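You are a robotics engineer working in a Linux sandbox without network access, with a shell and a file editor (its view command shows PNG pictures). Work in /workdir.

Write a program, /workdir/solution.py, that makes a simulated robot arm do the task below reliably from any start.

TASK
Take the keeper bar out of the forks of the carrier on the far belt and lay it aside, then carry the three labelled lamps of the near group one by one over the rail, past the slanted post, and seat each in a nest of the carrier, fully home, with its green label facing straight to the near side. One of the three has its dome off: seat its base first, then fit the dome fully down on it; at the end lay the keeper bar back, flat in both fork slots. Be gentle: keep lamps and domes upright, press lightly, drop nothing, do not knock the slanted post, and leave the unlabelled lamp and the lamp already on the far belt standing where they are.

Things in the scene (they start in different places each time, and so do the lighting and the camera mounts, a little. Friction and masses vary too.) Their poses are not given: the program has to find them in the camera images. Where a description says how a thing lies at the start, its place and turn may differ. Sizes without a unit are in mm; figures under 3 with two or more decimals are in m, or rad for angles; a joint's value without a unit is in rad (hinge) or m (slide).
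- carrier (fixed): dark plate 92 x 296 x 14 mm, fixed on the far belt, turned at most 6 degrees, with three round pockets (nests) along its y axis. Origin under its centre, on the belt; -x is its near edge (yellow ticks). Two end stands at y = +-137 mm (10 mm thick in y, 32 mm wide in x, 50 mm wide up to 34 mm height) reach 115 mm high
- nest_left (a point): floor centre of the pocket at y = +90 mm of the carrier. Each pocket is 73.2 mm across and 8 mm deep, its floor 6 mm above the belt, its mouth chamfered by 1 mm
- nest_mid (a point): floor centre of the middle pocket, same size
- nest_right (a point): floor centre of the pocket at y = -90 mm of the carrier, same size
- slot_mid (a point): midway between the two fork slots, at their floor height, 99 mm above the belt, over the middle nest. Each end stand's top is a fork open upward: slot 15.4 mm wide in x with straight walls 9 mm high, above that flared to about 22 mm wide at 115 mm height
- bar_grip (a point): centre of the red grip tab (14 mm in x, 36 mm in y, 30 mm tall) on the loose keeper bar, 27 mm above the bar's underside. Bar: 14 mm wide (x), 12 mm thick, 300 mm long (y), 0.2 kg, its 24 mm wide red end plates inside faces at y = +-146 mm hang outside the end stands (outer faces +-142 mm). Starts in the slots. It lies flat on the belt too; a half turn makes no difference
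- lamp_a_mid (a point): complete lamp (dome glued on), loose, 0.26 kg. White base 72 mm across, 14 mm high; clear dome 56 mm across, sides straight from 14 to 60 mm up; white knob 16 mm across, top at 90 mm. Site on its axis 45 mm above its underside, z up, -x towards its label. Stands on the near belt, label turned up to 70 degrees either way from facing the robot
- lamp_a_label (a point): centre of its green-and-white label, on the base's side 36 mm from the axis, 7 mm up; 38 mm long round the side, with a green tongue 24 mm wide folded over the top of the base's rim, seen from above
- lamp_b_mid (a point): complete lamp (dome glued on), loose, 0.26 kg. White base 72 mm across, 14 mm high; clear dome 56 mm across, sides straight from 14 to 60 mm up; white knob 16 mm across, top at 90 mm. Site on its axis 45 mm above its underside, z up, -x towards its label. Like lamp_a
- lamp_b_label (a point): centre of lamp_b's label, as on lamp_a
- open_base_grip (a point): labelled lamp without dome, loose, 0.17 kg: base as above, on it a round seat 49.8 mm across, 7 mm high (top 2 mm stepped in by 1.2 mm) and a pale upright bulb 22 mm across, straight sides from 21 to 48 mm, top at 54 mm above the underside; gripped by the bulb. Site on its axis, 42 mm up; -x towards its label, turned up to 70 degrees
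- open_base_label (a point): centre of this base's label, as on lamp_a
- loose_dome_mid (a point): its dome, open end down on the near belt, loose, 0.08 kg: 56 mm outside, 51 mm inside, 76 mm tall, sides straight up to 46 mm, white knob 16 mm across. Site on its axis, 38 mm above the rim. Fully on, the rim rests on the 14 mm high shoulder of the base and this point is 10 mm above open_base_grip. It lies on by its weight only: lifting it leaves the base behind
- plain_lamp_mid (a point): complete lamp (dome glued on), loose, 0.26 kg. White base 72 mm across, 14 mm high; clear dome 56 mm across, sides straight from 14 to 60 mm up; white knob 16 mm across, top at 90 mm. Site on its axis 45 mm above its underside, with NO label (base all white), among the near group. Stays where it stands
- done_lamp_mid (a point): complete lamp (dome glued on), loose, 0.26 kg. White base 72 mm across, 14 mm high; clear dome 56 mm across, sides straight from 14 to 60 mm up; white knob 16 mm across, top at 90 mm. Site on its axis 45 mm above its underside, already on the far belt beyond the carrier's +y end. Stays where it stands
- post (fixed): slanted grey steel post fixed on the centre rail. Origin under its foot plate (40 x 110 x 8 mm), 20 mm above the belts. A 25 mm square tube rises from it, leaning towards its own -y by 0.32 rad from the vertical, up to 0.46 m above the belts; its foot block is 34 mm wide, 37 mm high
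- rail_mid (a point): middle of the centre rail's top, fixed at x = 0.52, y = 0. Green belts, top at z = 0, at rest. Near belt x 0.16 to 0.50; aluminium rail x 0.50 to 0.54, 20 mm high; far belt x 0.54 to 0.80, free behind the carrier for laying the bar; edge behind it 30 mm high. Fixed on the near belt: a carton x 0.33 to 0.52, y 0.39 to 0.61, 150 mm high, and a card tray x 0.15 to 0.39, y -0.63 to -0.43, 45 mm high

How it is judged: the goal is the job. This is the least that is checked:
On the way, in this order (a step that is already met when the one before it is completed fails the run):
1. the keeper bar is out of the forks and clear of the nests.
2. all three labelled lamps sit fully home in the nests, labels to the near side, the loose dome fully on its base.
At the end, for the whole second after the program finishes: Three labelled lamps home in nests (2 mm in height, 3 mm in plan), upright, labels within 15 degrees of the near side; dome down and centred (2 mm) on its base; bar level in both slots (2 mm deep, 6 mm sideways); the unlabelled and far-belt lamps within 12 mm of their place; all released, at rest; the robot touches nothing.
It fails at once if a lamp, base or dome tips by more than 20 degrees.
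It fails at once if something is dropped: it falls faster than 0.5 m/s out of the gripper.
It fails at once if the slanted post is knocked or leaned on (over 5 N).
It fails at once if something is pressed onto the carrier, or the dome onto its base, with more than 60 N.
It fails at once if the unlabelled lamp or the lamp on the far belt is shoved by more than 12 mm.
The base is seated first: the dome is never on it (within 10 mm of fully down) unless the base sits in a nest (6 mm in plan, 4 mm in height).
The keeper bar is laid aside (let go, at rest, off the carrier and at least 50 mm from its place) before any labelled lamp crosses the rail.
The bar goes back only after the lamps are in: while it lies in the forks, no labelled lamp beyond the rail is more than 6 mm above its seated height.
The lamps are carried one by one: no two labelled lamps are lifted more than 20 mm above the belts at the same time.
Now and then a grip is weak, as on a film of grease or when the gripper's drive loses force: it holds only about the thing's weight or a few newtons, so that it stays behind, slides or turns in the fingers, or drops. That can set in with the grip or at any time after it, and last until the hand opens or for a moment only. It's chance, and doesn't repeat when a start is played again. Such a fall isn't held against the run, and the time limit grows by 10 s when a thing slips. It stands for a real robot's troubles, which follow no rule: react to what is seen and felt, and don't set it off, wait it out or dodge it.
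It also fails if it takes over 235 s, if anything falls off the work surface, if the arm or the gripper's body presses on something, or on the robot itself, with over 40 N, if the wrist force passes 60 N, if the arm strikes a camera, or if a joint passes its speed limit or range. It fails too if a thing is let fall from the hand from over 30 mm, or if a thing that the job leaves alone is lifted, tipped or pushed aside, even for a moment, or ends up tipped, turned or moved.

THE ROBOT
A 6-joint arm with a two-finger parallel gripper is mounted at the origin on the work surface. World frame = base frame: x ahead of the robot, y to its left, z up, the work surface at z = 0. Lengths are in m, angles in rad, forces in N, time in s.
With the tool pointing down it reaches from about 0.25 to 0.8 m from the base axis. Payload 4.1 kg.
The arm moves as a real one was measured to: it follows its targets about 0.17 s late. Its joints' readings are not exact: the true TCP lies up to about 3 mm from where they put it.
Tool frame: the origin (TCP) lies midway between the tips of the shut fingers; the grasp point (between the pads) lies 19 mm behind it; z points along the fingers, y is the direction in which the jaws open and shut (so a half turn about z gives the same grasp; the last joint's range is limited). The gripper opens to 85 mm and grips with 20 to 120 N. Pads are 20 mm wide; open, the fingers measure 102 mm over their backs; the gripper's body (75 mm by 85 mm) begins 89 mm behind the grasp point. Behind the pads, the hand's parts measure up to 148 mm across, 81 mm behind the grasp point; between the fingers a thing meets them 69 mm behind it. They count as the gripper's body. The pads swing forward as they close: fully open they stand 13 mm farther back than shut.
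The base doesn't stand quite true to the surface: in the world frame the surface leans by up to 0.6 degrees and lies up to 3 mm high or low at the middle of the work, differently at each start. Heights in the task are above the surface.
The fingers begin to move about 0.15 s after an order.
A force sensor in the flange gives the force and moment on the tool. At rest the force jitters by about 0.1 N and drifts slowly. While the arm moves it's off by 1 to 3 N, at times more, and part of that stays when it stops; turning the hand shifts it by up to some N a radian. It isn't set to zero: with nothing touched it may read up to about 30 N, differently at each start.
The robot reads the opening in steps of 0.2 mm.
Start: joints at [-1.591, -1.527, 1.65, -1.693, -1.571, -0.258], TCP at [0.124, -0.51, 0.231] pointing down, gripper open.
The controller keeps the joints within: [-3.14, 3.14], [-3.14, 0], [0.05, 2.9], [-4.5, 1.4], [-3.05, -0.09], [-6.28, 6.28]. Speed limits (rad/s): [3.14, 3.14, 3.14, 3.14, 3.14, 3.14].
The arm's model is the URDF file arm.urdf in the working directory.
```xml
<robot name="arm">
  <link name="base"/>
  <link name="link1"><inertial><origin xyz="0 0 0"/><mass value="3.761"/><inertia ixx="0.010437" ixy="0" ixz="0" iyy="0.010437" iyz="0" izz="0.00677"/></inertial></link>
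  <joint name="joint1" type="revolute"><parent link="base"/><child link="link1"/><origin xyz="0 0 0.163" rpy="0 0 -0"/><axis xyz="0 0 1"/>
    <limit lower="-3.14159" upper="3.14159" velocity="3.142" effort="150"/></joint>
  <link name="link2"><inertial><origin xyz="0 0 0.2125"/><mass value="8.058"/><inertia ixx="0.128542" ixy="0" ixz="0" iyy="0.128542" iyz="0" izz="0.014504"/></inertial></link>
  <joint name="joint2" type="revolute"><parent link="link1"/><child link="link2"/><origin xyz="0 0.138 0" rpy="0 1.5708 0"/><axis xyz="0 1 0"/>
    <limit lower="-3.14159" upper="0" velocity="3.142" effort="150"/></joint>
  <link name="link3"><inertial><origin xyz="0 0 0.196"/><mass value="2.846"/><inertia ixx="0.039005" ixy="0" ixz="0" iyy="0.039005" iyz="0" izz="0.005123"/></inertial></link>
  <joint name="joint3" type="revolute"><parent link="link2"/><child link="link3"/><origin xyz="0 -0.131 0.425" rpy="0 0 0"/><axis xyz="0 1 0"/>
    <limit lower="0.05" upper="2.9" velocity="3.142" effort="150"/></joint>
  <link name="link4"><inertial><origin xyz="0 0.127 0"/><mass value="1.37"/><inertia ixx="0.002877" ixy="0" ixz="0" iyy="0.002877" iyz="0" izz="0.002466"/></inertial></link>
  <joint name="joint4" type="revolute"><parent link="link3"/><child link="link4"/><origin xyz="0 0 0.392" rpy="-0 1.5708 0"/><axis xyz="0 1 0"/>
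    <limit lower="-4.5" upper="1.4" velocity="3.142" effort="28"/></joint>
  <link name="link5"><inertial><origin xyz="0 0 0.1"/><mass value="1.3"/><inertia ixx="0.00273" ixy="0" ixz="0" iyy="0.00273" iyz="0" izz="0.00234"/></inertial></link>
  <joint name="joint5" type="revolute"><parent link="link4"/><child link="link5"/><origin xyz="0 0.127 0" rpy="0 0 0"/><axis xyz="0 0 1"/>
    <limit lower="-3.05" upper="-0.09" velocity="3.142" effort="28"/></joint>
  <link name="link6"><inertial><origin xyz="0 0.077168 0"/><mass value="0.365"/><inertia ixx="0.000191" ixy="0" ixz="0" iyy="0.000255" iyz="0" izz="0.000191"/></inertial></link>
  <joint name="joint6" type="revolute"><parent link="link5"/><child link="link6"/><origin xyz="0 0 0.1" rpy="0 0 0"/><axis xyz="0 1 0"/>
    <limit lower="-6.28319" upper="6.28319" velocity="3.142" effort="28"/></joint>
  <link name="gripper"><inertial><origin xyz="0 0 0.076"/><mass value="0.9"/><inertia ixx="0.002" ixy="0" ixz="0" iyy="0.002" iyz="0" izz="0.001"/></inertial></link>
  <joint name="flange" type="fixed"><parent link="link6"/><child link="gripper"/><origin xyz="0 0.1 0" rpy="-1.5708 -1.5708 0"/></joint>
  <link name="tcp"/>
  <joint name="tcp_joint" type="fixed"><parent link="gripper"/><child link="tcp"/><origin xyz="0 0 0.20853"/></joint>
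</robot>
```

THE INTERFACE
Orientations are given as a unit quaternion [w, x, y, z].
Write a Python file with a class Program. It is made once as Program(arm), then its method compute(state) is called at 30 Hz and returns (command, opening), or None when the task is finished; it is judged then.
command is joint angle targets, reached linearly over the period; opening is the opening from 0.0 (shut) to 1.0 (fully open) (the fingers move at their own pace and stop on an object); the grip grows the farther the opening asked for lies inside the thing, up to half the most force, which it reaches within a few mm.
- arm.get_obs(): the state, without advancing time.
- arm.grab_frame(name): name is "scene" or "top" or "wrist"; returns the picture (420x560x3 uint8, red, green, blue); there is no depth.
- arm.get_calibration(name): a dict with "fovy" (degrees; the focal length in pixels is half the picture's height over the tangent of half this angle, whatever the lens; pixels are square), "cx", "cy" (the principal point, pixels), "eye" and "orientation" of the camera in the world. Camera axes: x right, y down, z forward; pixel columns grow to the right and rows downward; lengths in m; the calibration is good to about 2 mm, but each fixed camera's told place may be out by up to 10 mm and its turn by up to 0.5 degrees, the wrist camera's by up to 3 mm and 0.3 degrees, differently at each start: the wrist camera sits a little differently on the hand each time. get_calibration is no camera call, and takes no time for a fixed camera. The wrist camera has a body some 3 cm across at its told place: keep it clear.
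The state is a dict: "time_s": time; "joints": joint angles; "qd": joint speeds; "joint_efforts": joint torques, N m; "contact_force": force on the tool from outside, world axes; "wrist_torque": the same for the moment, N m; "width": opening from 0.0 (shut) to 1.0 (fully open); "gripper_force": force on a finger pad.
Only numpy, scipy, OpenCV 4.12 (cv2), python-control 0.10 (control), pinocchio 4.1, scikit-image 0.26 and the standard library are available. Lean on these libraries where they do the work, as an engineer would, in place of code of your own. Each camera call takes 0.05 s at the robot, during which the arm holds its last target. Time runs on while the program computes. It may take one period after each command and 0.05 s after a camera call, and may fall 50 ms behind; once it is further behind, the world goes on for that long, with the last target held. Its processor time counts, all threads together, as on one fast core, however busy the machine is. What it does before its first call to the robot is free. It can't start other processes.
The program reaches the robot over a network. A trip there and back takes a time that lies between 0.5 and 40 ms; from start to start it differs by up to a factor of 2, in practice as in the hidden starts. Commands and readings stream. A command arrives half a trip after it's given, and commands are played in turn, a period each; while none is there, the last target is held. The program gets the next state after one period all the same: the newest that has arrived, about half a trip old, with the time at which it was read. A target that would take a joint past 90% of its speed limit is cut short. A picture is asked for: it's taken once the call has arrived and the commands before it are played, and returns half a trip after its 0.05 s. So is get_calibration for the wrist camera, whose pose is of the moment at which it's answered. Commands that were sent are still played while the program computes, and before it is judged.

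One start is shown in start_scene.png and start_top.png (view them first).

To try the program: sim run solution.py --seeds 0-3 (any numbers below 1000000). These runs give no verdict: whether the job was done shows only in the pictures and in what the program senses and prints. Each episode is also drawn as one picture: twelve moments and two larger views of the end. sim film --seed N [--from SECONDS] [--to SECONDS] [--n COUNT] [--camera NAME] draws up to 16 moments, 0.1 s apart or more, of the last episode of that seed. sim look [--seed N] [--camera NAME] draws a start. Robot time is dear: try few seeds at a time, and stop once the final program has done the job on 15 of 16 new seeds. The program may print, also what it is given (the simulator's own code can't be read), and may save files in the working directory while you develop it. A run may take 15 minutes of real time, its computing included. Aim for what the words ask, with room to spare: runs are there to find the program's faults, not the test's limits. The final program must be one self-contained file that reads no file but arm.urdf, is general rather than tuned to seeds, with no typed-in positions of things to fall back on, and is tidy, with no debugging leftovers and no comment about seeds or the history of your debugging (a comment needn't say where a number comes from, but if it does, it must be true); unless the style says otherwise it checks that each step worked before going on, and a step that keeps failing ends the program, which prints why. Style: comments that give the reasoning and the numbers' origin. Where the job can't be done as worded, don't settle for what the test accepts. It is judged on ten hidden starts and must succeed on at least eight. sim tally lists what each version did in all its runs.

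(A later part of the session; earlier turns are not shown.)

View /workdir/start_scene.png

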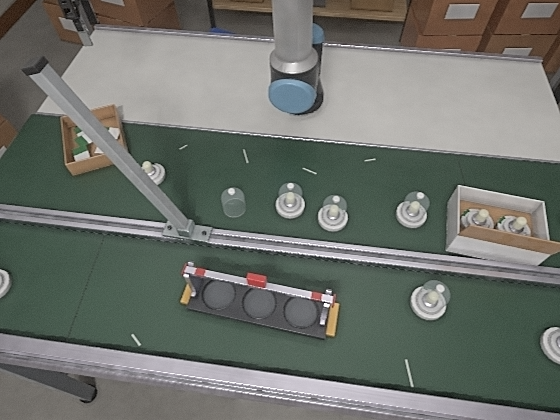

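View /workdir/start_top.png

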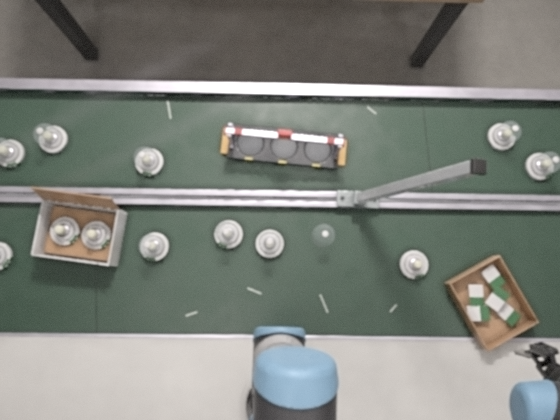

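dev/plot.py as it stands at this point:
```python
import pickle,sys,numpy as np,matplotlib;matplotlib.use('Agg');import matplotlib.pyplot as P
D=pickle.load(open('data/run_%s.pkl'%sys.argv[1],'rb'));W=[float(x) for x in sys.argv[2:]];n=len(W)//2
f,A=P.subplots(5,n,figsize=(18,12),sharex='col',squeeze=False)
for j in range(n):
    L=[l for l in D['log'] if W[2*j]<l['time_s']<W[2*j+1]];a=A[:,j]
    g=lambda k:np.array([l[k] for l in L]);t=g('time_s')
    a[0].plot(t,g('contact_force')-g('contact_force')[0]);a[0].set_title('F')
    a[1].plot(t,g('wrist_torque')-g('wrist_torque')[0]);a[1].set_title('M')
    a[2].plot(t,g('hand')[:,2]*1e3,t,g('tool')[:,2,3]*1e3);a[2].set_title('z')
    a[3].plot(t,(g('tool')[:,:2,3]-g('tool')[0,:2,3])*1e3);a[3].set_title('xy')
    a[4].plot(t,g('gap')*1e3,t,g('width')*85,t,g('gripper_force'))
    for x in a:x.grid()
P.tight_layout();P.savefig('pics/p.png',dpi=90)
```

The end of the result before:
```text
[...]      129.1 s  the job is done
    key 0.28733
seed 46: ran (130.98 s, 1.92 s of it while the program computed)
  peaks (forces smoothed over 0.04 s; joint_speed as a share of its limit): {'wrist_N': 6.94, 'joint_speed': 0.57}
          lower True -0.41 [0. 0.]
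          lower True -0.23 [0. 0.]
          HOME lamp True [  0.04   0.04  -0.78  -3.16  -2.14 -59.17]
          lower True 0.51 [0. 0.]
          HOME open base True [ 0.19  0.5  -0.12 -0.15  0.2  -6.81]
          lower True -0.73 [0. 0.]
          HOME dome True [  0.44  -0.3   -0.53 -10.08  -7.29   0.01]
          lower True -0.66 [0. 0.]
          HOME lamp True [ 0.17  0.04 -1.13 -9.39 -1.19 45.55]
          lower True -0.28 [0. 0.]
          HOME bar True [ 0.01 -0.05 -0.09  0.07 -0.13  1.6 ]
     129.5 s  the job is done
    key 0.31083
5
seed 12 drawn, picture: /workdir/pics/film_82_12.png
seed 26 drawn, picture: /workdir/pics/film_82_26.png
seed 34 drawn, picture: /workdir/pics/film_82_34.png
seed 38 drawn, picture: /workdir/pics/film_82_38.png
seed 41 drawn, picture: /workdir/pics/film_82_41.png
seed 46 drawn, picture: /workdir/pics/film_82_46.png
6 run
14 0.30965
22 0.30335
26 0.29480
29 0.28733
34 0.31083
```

```bash
cd /workdir; grep -A36 "^seed 34: " data/o4.txt | tail -28; python3 dev/plot.py 0.30335 17 36; grep -h locate data/o3.txt data/o4.txt | grep True | awk '{print $(NF-1),$2}' | sort -n | head -6; sed -n '/^# -* robot/,$p' solution.py
```

View /workdir/pics/film_82_41.png

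View /workdir/pics/p.png

```text
          locate bar [604.21  86.14  97.68   5.56   6.75  31.46] 1.0 True
          grasp bar [   1.8 -270.     0. ] 0.027 0.0283
          locate bar [604.16  86.14  97.66   5.79   7.76  31.31] 1.0 True
          gripped [-0.28  0.02 -0.01] 0.89 10.6
      19.7 s  bar: the grip is down to 9.9 N
          lower True -3.52 [0. 0.]
          locate bar [604.    86.02  97.75   5.92   8.33  35.22] 1.0 True
          locate bar [604.32  86.04  97.77   5.59   0.65  37.23] 1.0 True
      25.5 s  bar: not in place
          grasp bar [   2.13 -270.      0.  ] 0.027 0.0283
          locate bar [604.29  86.08  97.8    5.34   1.67  36.76] 1.0 True
          gripped [-0.3   0.37  0.01] 0.92 40.2
          slid False [0. 0. 0.] 0.92
          slid True [-0.04 -0.8  -2.03] 0.67
      32.3 s  bar: it slides in the fingers
          lower True 1.91 [-0.28  0.  ]
          locate bar [603.87  86.06  97.49   1.17  14.05  34.19] 0.96 True
          locate bar [604.17  86.04  97.31   7.33   6.13  35.31] 1.0 True
      39.5 s  bar: not in place
          grasp bar [   2.02 -270.      0.  ] 0.027 0.0283
          locate bar [604.11  86.05  97.42   8.2    6.83  35.25] 1.0 True
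          gripped [-0.19  0.17 -0.06] 0.83 40.5
          slid False [0. 0. 0.] 0.83
          slid False [0. 0. 0.] 0.69
          lower True -1.34 [0. 0.]
          locate bar [702.94  89.15  -2.41   6.99   7.78  34.18] 1.0 True
      55.2 s  bar: in place
          carrier [603.17  85.    -2.64  -0.56  -1.24  30.37] [ 1.22 -1.86 -0.98  0.87 -1.49 -6.62 -0.02  0.53  1.35 -5.12 -2.1  -0.47]
0.63 dome
0.63 dome
0.64 dome
0.64 dome
0.64 lamp
0.65 dome
# ------------------------------------------------------------------------------- robot

class Robot:
    """Motion and touch. The methods that move are generators that yield once a period."""

    def __init__(self, arm):
        self.kinematics = Kinematics()
        self.arm = arm
        self.state = arm.get_obs()
        self.joints = np.array(self.state["joints"])
        self.camera = WristCamera(arm.get_calibration("wrist"), self.kinematics, self.joints)
        # With the tool down, its yaw is the first joint's angle less the last one's.
        self.hand = hand_of(self.tool(), self.joints[0] - self.joints[5])
        self.gap = FULL_GAP
        self.holding = False        # a move is broken off if the thing is lost,
        self.needs_firm = False     # or already if the grip weakens

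    def command(self):
        self.joints = self.kinematics.inverse(hand_frame(self.hand), self.joints)
        return self.joints, self.gap / FULL_GAP

    def tool(self):
        return self.kinematics.forward(self.state["joints"])

    def force(self):
        return np.array(self.state["contact_force"])

    def wait(self, seconds):
        for _ in range(round(seconds / PERIOD)):
            yield

    def settle(self):
        """Wait until the arm, which lags its target, has come to rest to about 0.1 mm."""
        yield from self.wait(0.2)
        for _ in range(12):
            before = np.array(self.state["joints"])
            yield from self.wait(2 * PERIOD)
            if np.abs(self.state["joints"] - before).max() < 2e-4:
                return

    def look(self):
        yield from self.settle()
        picture = self.arm.grab_frame("wrist")
        yield
        return View(picture, self.camera, np.array(self.state["joints"]))

    def check_grip(self):
        """Sound grips were measured at over 20 N. Empty fingers close to where they are told."""
        force, spare = self.state["gripper_force"], self.state["width"] * FULL_GAP - self.gap
        if self.holding and force < 0.05 and spare < 0.0008:
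            raise Slip("it has left the fingers")
        if self.holding and self.needs_firm and force < 10:
            raise Slip(f"the grip is down to {force:.1f} N")

    def follow(self, path, speed):
        """Run along hand poses from rest to rest; `speed` is the mean, the peak is half more."""
        steps = np.diff(path, axis=0)
        # A mean of 1.2 rad/s in yaw keeps the last joint well inside its limit.
        rates = np.array([speed, speed, speed, 1.2, 0.4, 0.4])
        times = np.r_[0, np.cumsum(np.linalg.norm(steps / rates, axis=1) + 1e-9)]
        # Short moves are limited by an acceleration of 1 m/s^2 instead.
        length = np.linalg.norm(steps[:, :3], axis=1).sum()
        count = int(np.ceil(max(times[-1], np.sqrt(6 * length), 0.1) / PERIOD))
        sent, forces = [self.hand], [self.force()]
        for share in np.arange(1, count + 1) / count:
            progress = times[-1] * share ** 2 * (3 - 2 * share)
            self.hand = np.array([np.interp(progress, times, column) for column in path.T])
            yield
            sent.append(self.hand)
            forces.append(self.force())
            self.check_grip()
            # Moving and turning shift the reading by a few N; 12 N within 0.5 s is a touch,
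            # unless it is a support falling away as the hand rises.
            change = forces[-1] - forces[-15:][0]
            if np.linalg.norm(np.r_[change[:2], max(change[2], -0.4 * change[2])]) > 12:
                for self.hand in reversed(sent[-12:-4] or sent[:1]):
                    yield
                raise Trouble("the hand met something on its way")

    def move(self, goal, speed=0.15):
        yield from self.follow(np.array([self.hand, goal]), speed)

    def squeeze(self, gap):
        """Work the fingers slowly. The hand makes up for the pads' swing, which would
        otherwise press the thing down with up to 15 N (measured)."""
        start, retreat = self.hand, pad_retreat(self.gap)
        for self.gap in np.linspace(self.gap, gap, 10):
            self.hand = start + (retreat - pad_retreat(self.gap)) * UP
            yield

    def grip(self, width):
        """Close gently; asking for 3 mm less than the width gives about 35 N (measured)."""
        self.gap = width + 0.004
        yield from self.wait(0.15)
        for self.gap in np.linspace(self.gap, width, 7):
            yield
        yield from self.squeeze(width - 0.003)
        yield from self.wait(0.3)
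        if self.state["gripper_force"] < 25:    # the loose dome is narrower some ways round
            yield from self.squeeze(width - 0.004)
            yield from self.wait(0.2)
        self.holding = self.needs_firm = True

    def release(self, width, gap):
        self.holding = False
        yield from self.squeeze(width)
        self.gap = gap
        yield from self.wait(0.4)

    def lower(self, home, depth):
        """Lower the held thing by touch; True if the TCP gets down to the height `home`.

        The arm gives about 1 mm for 15 N and lags, so a touch at 20 mm/s peaks near 20 N
        and one at 5 mm/s near 8 N. The slow pace is kept for the last `depth`, where a
        touch is expected. Then it presses with up to 10 N, giving way sideways so that
        a chamfer can lead the thing in.
        """
        yield from self.settle()
        zero, quick, stalled = self.force(), True, 0
        for _ in range(round(15 / PERIOD)):
            push, height = self.force() - zero, self.tool()[2, 3]
            if quick and push[2] > 4:
                self.hand = at_height(self.hand, height)    # take back the target's lead
            quick = quick and push[2] <= 4 and self.hand[2] > home + depth + 0.002
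            stalled = stalled + 1 if push[2] > 7 else 0
            if stalled > 20 or height < home + (0.0015 if push[2] > 4 else -0.0035):
                break
            down = 0.02 if quick else 0.005 if push[2] < 3 else 0.0002 * (10 - push[2])
            # Sideways forces under 1.5 N may be the sensor's own error.
            aside = 0.0004 * (push[:2] - np.clip(push[:2], -1.5, 1.5))
            self.hand = self.hand + np.r_[aside, -down, 0, 0, 0] * PERIOD
            yield
            self.check_grip()
        self.hand = at_height(self.hand, height - 0.0002)
        return height < home + 0.002


# -------------------------------------------------------------------------------- task

HOVER = 0.125       # TCP height for looking: the open tips clear the 115 mm stands by 23 mm
OVER_BAR = 0.165    # and here the bar's tab, 141 mm high in the forks, by 37 mm
OVER_ALL = 0.140    # for a carried thing that finds no way between the others
TRIES = 5
# Shares of an outline that must be matched. True matches mostly gave over 0.7 and clutter
# up to about 0.4, so a wide search needs more; glare can leave only a dome's knob.
SURE, SEEN, GLIMPSED = 0.55, 0.4, 0.2
# Where a thing that has caught on an edge is tried next. A fit takes in errors of 0.6 mm
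# by its play alone, so the places lie about 1 mm apart.
NUDGES = np.vstack([np.zeros(3), 0.001 * spokes(6)[[0, 3, 1, 4, 2, 5]], 0.002 * spokes(8)])

Grasp = namedtuple("Grasp", "yaw turn pitch merit room")


class Program:
    def __init__(self, arm):
        self.arm = arm
        self.robot = Robot(arm)
        self.things = []
        self.carrier = self.post_top = None
        self.carrier_views = []
        self.held = None        # the thing in the fingers,
        self.in_hand = None     # its frame in the tool's,
        self.match = None       # how well its outline matched there,
        self.route = None       # and the path it is carried along
        self.steps = self.job()

    def compute(self, state):
        self.robot.state = state
        try:
            next(self.steps)
        except StopIteration:
            return None
        except (GiveUp, Trouble) as reason:
            self.say(f"giving up: {reason}")
            return None
        return self.robot.command()

    def say(self, text):
        print(f"{self.robot.state['time_s']:6.1f} s  {text}")

    def job(self):
        bar, base, dome, lamps = yield from self.survey()
        # The bar as found shows where the slots are better than the plate, 85 mm below, does.
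        slots = np.linalg.inv(frame_of(self.carrier)) @ frame_of(bar.pose)
        slots[1:3, 3] = 0, SLOT_FLOOR
        # Aside is 100 mm behind the nests, or less to keep the bar's ends off the belt's edge.
        behind = min(0.10, 0.778 - self.carrier[0] - 0.15 * abs(self.carrier[5]))
        yield from self.transfer(bar, self.on_carrier(behind, 0, 0), self.lay_down, self.is_aside)
        yield from self.measure_nests()
        for thing, nest in self.assign_nests(base, lamps):
            yield from self.transfer(thing, self.nest(nest), self.seat, self.is_home)
            if thing is base:
                seat = np.r_[base.pose[:2], self.nest(nest)[2:]] + SHOULDER * UP
                yield from self.transfer(dome, seat, self.seat, self.is_home)
        yield from self.transfer(bar, pose_of(frame_of(self.carrier) @ slots), self.seat, self.is_home)
        self.say("the job is done")

    # ---- the scene as far as it is known

    def on_carrier(self, x, y, z):
        return np.r_[apply(frame_of(self.carrier), np.array([x, y, z])), self.carrier[3:]]

    def nest(self, name):
        return self.on_carrier(0, NEST_Y[name], NEST_FLOOR)

    def post_blocks(self):
        foot = np.array([RAIL_X, self.post_top[1] + 0.44 * np.tan(POST_LEAN), 0.02])
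        tube = self.post_top - foot
        along = transform(Rotation.align_vectors(tube, EZ)[0].as_matrix(), foot + tube / 2)
        level = transform(np.eye(3), foot)
        # 18 mm reaches the square tube's corners; the margins are for the top camera's error.
        return [Block(along, EZ * np.linalg.norm(tube) / 2, radius=0.018, margin=0.010),
                block((-0.02, 0.02), (-0.055, 0.055), (0, 0.008), level, margin=0.005),
                block((-0.017, 0.017), (-0.03, 0.02), (0, 0.037), level, margin=0.008)]

    def blocks(self, without=None):
        carrier = frame_of(self.carrier)
        plate = block((-0.046, 0.046), (-0.17, 0.17), (0, PLATE_TOP), carrier)     # with its end stops
        stands = [block((-half, half), (y - 0.005, y + 0.005), (0, top), carrier)
                  for y in (-0.137, 0.137) for half, top in ((0.016, 0.115), (0.025, 0.034))]
        loose = [part for thing in self.things if thing is not without for part in thing.blocks()]
        return FIXTURES + self.post_blocks() + [plate] + stands + loose

    def travel(self, goal):
        """Take the open hand to a pose, over the things and round the post."""
        robot, blocks = self.robot, self.blocks()
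        for height in (0.0, HOVER, OVER_BAR + 0.02):
            start, end = (at_height(hand, max(hand[2], height)) for hand in (robot.hand, goal))
            path = plan_path(start, end, lambda hands: clearance(hands, FULL_GAP, blocks))
            if path is not None:
                break
        else:
            raise GiveUp("there is no free way for the hand")
        if start[2] > robot.hand[2]:
            yield from robot.move(start)
        yield from robot.follow(path, 0.3)
        if end[2] > goal[2]:
            yield from robot.move(goal)

    def look_from(self, hand):
        yield from self.travel(hand)
        return (yield from self.robot.look())

    # ---- finding things

    def survey(self):
        """Find everything; returns the bar, the open base, its dome and the two other lamps."""
        top = View(self.arm.grab_frame("top"), Camera(self.arm.get_calibration("top")))
        # The near belt between the tray and the carton, and the far belt beyond the carrier.
        near = grid(np.arange(0.19, 0.49, 0.004), np.arange(-0.42, 0.39, 0.004))
        rough = best_places(top, base_outline, near, 4)
        near = near[np.linalg.norm(near[:, None] - rough, axis=2).min(1) > 0.06]
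        x, y = find_tab(top)
        far = grid(np.arange(0.56, 0.78, 0.004), np.arange(y + 0.2, y + 0.5, 0.004))
        group = [Thing("lamp", LAMP, upright(*place)) for place in rough]
        dome = Thing("dome", DOME, upright(*best_places(top, dome_outline, near, 1, full=0.1)[0]))
        bar = Thing("bar", BAR, upright(x, y, SLOT_FLOOR))
        far_lamp = Thing("far lamp", LAMP, upright(*best_places(top, base_outline, far, 1)[0]))
        self.things = group + [dome, bar, far_lamp]
        self.carrier, self.post_top = upright(x, y), find_post_top(top)

        # Seen aslant and mostly along the belt, a dome stands out against the belt.
        yaw = np.radians(-120)
        for thing in sorted(group + [dome], key=lambda thing: thing.pose[1]):
            place = thing.pose[:3] + 0.08 * bearing(yaw)
            thing.views = ((yield from self.look_from(np.r_[place[:2], HOVER, yaw, 0, 0])),)
        # Turning the hand shows the camera's offset from its axis; shifting it shows its roll.
        for dx, dy, yaw in ((0, 0.05, -90), (0.05, 0.02, -180), (-0.04, 0.03, -270), (0, 0, -270)):
            hand = np.array([x + dx, y + dy, OVER_BAR, np.radians(yaw), 0, 0])
            self.carrier_views.append((yield from self.look_from(hand)))
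        self.calibrate()
        bar.pose, bar.views = self.on_carrier(0, 0, SLOT_FLOOR), tuple(self.carrier_views)
< truncated lines 307-345 >
...und."""
        kind, view = thing.kind, thing.views[-1]
        outline = outline or self.outline_at(thing, thing.pose)
        # Standing things lean about as much as the surface; a bare base hardly shows its lean.
        lean = 0.05 if leaning else 0.003 if outline is base_outline else 0.008
        spread = np.r_[0.005, 0.005, 0.008 if leaning else 0.002, lean, lean, 0.03 if kind is BAR else 1e-6]
        pose = search(view, outline, kind.channel, [thing.pose], radius)
        pose, quality = fit(thing.views, outline, kind.channel, pose, spread)
        if quality < needed:
            return False
        if kind in (LAMP, BASE):
            yaw, cover = read_label(view, pose)
            pose[5] = yaw if cover > 0.3 else pose[5]
        thing.pose = pose
        return True

    def find_fallen(self, thing):
        """Search widely for a thing that may stand on, or lean from, the plate, rail or forks."""
        kind, view, last = thing.kind, thing.views[-1], thing.pose
        outline = kind.outline
        if kind is BAR:
            heights, turns, radius, taken = (0, PLATE_TOP, SLOT_FLOOR, 0.115), np.radians(np.arange(-12, 13, 2)), 0.04, []
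        else:
            heights, turns, radius = (0, 0.007, 0.014, 0.021), [0], 0.08
            taken = [other.pose[:2] for other in self.things if other is not thing
                     and other.kind is not BAR and (kind, other.kind) != (DOME, BASE)]
        leans = grid(*2 * [np.arange(-0.24, 0.25, 0.06)])
        leans = leans[np.argsort(np.hypot(*leans.T))]
        spread = np.r_[0.005, 0.005, 0.008, 0.05, 0.05, 0.03 if kind is BAR else 1e-6]
        fits = []
        # One view cannot tell the height, so each is tried and both views decide.
        for z in heights:
            level = search(view, outline, kind.channel, [upright(*last[:2], z, last[5] + turn) for turn in turns], radius, taken)
            tilted = search(view, outline, kind.channel, [np.r_[level[:3], lean, level[5]] for lean in leans], 0.014)
            fits += [fit(thing.views, outline, kind.channel, pose, spread) for pose in (level, tilted)]
        thing.pose = max(fits, key=lambda result: result[1])[0]
        # A lean is real only if there is something to lean from; no edge here gives under 2 degrees.
        hull = apply(frame_of(thing.pose), thing.hull())
        propped = min(other.distance(hull).min() for other in self.blocks(without=thing)) < 0.005
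        leaning = propped and np.hypot(*thing.pose[3:5]) > 0.035
        thing.pose[3:5] *= leaning
        return self.locate(thing, 0.002, SURE, leaning=leaning) and thing.pose[2] > self.carrier[2] - 0.008

    def inspect(self, thing, target, in_place):
        """Look at a thing that was let go or lost, from two sides; True if it is in place."""
        robot = self.robot
        above = yield from robot.look()
        # Stepping back along the camera's side keeps the thing clear of the fingers.
        sides = robot.hand + np.c_[0.06 * bearing(robot.hand[3] + np.radians([130, -130, 180, 0])), np.zeros((4, 3))]
        room = np.minimum(clearance(sides, FULL_GAP, self.blocks()), 0.015)
        room += np.minimum(clearance(sides, FULL_GAP, self.post_blocks()), 0.03)
        thing.views = ((yield from self.look_from(sides[room.argmax()])), above)
        if self.locate(thing, 0.004) and in_place(thing, target):
            return True
        if not self.find_fallen(thing):
            raise GiveUp(f"the {thing.name} is not standing anywhere near where it was last held")
        return in_place(thing, target)

    def is_home(self, thing, target):
        """A thing that has caught on an edge is at least 5 mm too high, or leans by 5 degrees."""
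        x, y, z, lean_x, lean_y, yaw = pose_of(np.linalg.inv(frame_of(target)) @ frame_of(thing.pose))
        if thing.kind is BAR:
            return abs(x) + 0.137 * abs(yaw) < 0.003 and abs(y) < 0.005 and z + 0.137 * abs(lean_x) < 0.003
        facing = thing.kind is DOME or abs(yaw) < np.radians(6)
        return np.hypot(x, y) < 0.002 and -0.004 < z < 0.002 and np.hypot(lean_x, lean_y) < 0.04 and facing

    def is_aside(self, bar, _):
        ends = apply(np.linalg.inv(frame_of(self.carrier)) @ frame_of(bar.pose), 0.15 * np.array([EY, -EY]))
        return ends[:, 0].min() > 0.07 and ends[:, 2].max() < 0.007

    # ---- choosing grasps

    def choose_grasp(self, thing, target):
        """The hand's turn and pitch with the most room both here and at the target.

        In the carrier the jaws must open roughly across it. Leaning the hand about the
        jaws' axis leaves the thing upright and takes the wrist away from the post.
        """
        skews, pitches = ((0,), (0,)) if thing.kind is BAR else ((0, -15, 15, -30, 30), (0, -6, 6, -12, 12))
        # A dome has no front: any yaw will do for it.
        yaws = np.radians([0, -45, 45, -90, 90]) if thing.kind is DOME else [thing.pose[5]]
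        options = list(product(yaws, np.radians([-270, -90]), np.radians(skews), np.radians(pitches)))
        hands = np.array([thing.hand_for(pose, side + skew, pitch) for yaw, side, skew, pitch in options
                          for pose in (np.r_[thing.pose[:5], yaw], target)])

        def room(blocks):
            stages = [(rise, thing.loose_gap) for rise in (0, 0.03, 0.06)] + [(0.10, FULL_GAP)]
            least = np.min([clearance(hands + rise * UP, gap, blocks) for rise, gap in stages], 0)
            return least.reshape(-1, 2).min(1)

        # 12 mm is enough from things and 30 mm from the post; beyond that, prefer a square,
        # upright hand that has little turning to do.
        from_all, from_post = room(self.blocks(without=thing)), room(self.post_blocks())
        _, _, skews, pitches = np.array(options).T
        here, there = hands[::2, 3], hands[1::2, 3]
        merit = (np.minimum(from_all, 0.012) + 0.5 * np.minimum(from_post, 0.03)
                 - 0.005 * np.abs(skews) - 0.015 * np.abs(pitches)
                 - 0.0002 * np.abs(here - self.robot.hand[3]) - 0.0004 * np.abs(here - there))
        merit[here < np.radians(-310)] = -1     # the last joint would near the end of its range
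        best = merit.argmax()
        yaw, side, skew, pitch = options[best]
        return Grasp(yaw, side + skew, pitch, merit[best], from_all[best])

    def assign_nests(self, base, lamps):
        """Who goes where. The open base, which takes two visits, is kept away from the post."""
        things = [base] + lamps
        merit = {(thing, nest): self.choose_grasp(thing, self.nest(nest)).merit
                 - 0.002 * abs(thing.pose[1] - self.nest(nest)[1]) for thing in things for nest in NEST_Y}
        plans = [list(zip(things, nests)) for nests in permutations(NEST_Y) if nests[0] != "right"]
        best = max(plans, key=lambda plan: sum(merit[pair] for pair in plan))
        # Those in front of the carrier go first, which opens the way for the others.
        return sorted(best, key=lambda pair: abs(pair[0].pose[1] - self.carrier[1]))

    # ---- moving things

    def transfer(self, thing, target, put, in_place):
        """Bring a thing to `target`, starting over from wherever it is until it is seen there."""
        for _ in range(TRIES):
            try:
                yield from self.pick(thing, target)
                yield from self.carry(target)
                yield from put(target)
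            except Trouble as trouble:
                self.say(f"{thing.name}: {trouble}")
                yield from self.set_down(target, put)
            yield from self.let_go()
            if (yield from self.inspect(thing, target, in_place)):
                self.say(f"{thing.name}: in place")
                return
            self.say(f"{thing.name}: not in place")
        raise GiveUp(f"the {thing.name} is not in place after {TRIES} tries")

    def pick(self, thing, target):
        robot, kind = self.robot, thing.kind
        grasp = self.choose_grasp(thing, target)
        if grasp.room < -0.003:     # the blocks of things and post carry larger margins
            raise GiveUp(f"there is no room to grip the {thing.name}")
        thing.pose[5] = grasp.yaw

        def approach():
            """The gripping pose, and one above it on the thing's axis."""
            hand = thing.hand_for(thing.pose, grasp.turn, grasp.pitch)
            return hand, hand + max(HOVER - hand[2], 0.055) * np.r_[frame_of(thing.pose)[:3, 2], 0, 0, 0]

        thing.views += ((yield from self.look_from(approach()[1])),)
        if not self.locate(thing, 0.008, GLIMPSED if kind is DOME else SEEN):
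            raise Trouble("it is not where it was")
        hand, above = approach()
        robot.gap = thing.loose_gap
        yield from robot.move(above)
        yield from robot.move(hand, 0.1)
        yield from robot.settle()
        yield from robot.grip(kind.width)
        # Closing may have shifted it, but it still stands at a known height.
        view = yield from robot.look()
        spread = np.r_[0.0005, 0.0005, 0.0002, 0.003, 0.003, 0.003 if kind is BAR else 1e-6]
        outline = self.outline_at(thing, thing.pose)
        pose, self.match = fit([view], outline, kind.channel, thing.pose, spread, (3, 2, 1.5))
        self.held, self.in_hand, self.route = thing, np.linalg.inv(robot.tool()) @ frame_of(pose), None
        robot.check_grip()

    def held_pose(self):
        return pose_of(self.robot.tool() @ self.in_hand)

    def hand_to_put(self, target):
        return hand_of(frame_of(target) @ np.linalg.inv(self.in_hand), -np.pi)

    def has_slid(self):
        """Look whether the thing has moved in the fingers; if so, note where it now is."""
        view = yield from self.robot.look()
        self.robot.check_grip()
        kind, expected = self.held.kind, self.held_pose()
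        outline = self.outline_at(self.held, expected)
        unmoved = explained([match_edges(view, outline, kind.channel, expected, 2)], expected)
        if unmoved > 0.75 * self.match:
            return False

        # Between the pads it can slide down, and swing about the jaws' axis.
        frame, jaws = frame_of(expected), self.robot.tool()[:3, 1]
        pads = apply(frame, kind.grip * EZ)
        swings = [pin.exp3(angle * jaws) for angle in np.radians(np.arange(-14, 15, 2))]
        guesses = [pose_of(transform(swing, pads - swing @ pads - slide * EZ) @ frame)
                   for swing in swings for slide in np.arange(-0.006, 0.028, 0.003)]
        guesses.sort(key=lambda pose: -outline_scores(view, outline, kind.channel, pose, pose[None, :2])[0])
        spread = np.r_[0.001, 0.001, 0.004, 0.02, 0.02, 1e-6]
        fits = [fit([view], outline, kind.channel, pose, spread, (4, 2)) for pose in guesses[:6]]
        # A new background also spoils the match, so another pose must fit clearly better.
        pose, quality = max(fits, key=lambda result: result[1])
        if quality < max(SEEN, unmoved + 0.2) or np.all(np.abs(pose - expected)[:5] < [0.0015] * 3 + [0.03] * 2):
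            return False
        self.in_hand = np.linalg.inv(self.robot.tool()) @ frame_of(pose)
        return True

    def loaded_clearance(self, hands, gap=None):
        load = apply(self.in_hand, self.held.hull())
        return clearance(hands, gap or self.held.kind.width, self.blocks(without=self.held), load)

    def carry(self, target):
        robot, thing = self.robot, self.held
        for height in (thing.kind.carry, OVER_ALL):
            self.route = plan_path(robot.hand + (height - thing.pose[2]) * UP,
                                   self.hand_to_put(target) + (height - target[2]) * UP, self.loaded_clearance)
            if self.route is not None:
                break
        else:
            raise GiveUp(f"there is no free way for the {thing.name}")
        # A first look with the thing just off the ground, where losing it does no harm.
        for stage in (robot.hand + 0.008 * UP, self.route[0]):
            yield from robot.move(stage, 0.1)
            if (yield from self.has_slid()):
                raise Slip("it slides in the fingers")
        yield from robot.follow(self.route, 0.15)

    def lay_down(self, target):
        robot = self.robot
        robot.needs_firm = False    # down is the best way to go, however weak the grip
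        home = self.hand_to_put(target)
        # It cannot hang more than the pads' 30 mm lower than it was gripped.
        yield from robot.move(at_height(home, min(robot.hand[2], home[2] + 0.035)), 0.1)
        yield from robot.lower(home[2], 0.003)

    def seat(self, target):
        robot = self.robot
        robot.needs_firm = False
        if (yield from self.has_slid()):
            self.say(f"{self.held.name}: it has slid in the fingers; allowing for that")
        for nudge in NUDGES:
            if nudge.any():
                yield from robot.move(robot.hand + 0.003 * UP)
            home = self.hand_to_put(target) + np.r_[nudge, 0, 0, 0]
            yield from robot.move(at_height(home, robot.hand[2]))
            if (yield from robot.lower(home[2], self.held.kind.depth)):
                return
            # It may have stopped early only because it hangs lower than was thought.
            if (yield from self.has_slid()) and self.held_pose()[2] < target[2] + 0.003:
                return
            self.say(f"{self.held.name}: caught on an edge")

    def set_down(self, target, put):
        """After trouble, bring what is still in the fingers to the nearest flat place on its route."""
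        robot, route = self.robot, self.route
        if self.held is None or route is None:
            return
        robot.needs_firm = False
        hang = robot.tool()[2, 3] - self.held_pose()[2]
        flat = self.loaded_clearance(route + (hang - route[:, 2:3]) * UP, self.held.loose_gap) > 0.006
        flat[[0, -1]] = True
        here = np.linalg.norm(route[:, :2] - robot.hand[:2], axis=1).argmin()
        there = min(np.flatnonzero(flat), key=lambda index: abs(index - here))
        try:
            robot.check_grip()
            if there != here:
                yield from robot.follow(route[np.linspace(here, there, abs(there - here) + 1, dtype=int)], 0.15)
            if there == len(route) - 1:
                yield from put(target)
            else:
                ground = hang + (self.held.pose[2] if there == 0 else self.carrier[2])
                yield from robot.move(at_height(robot.hand, min(robot.hand[2], ground + 0.035)), 0.1)
                yield from robot.lower(ground, 0.003)
        except Slip:
            self.say(f"{self.held.name}: lost; looking for it")

    def let_go(self):
        robot, thing = self.robot, self.held
        if thing:
            thing.pose, self.held = self.held_pose(), None
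            yield from robot.release(thing.kind.width, thing.loose_gap)
        yield from robot.move(at_height(robot.hand, np.clip(robot.hand[2] + 0.055, HOVER, OVER_BAR + 0.01)))
        robot.gap = FULL_GAP
        yield from robot.wait(0.4)
```

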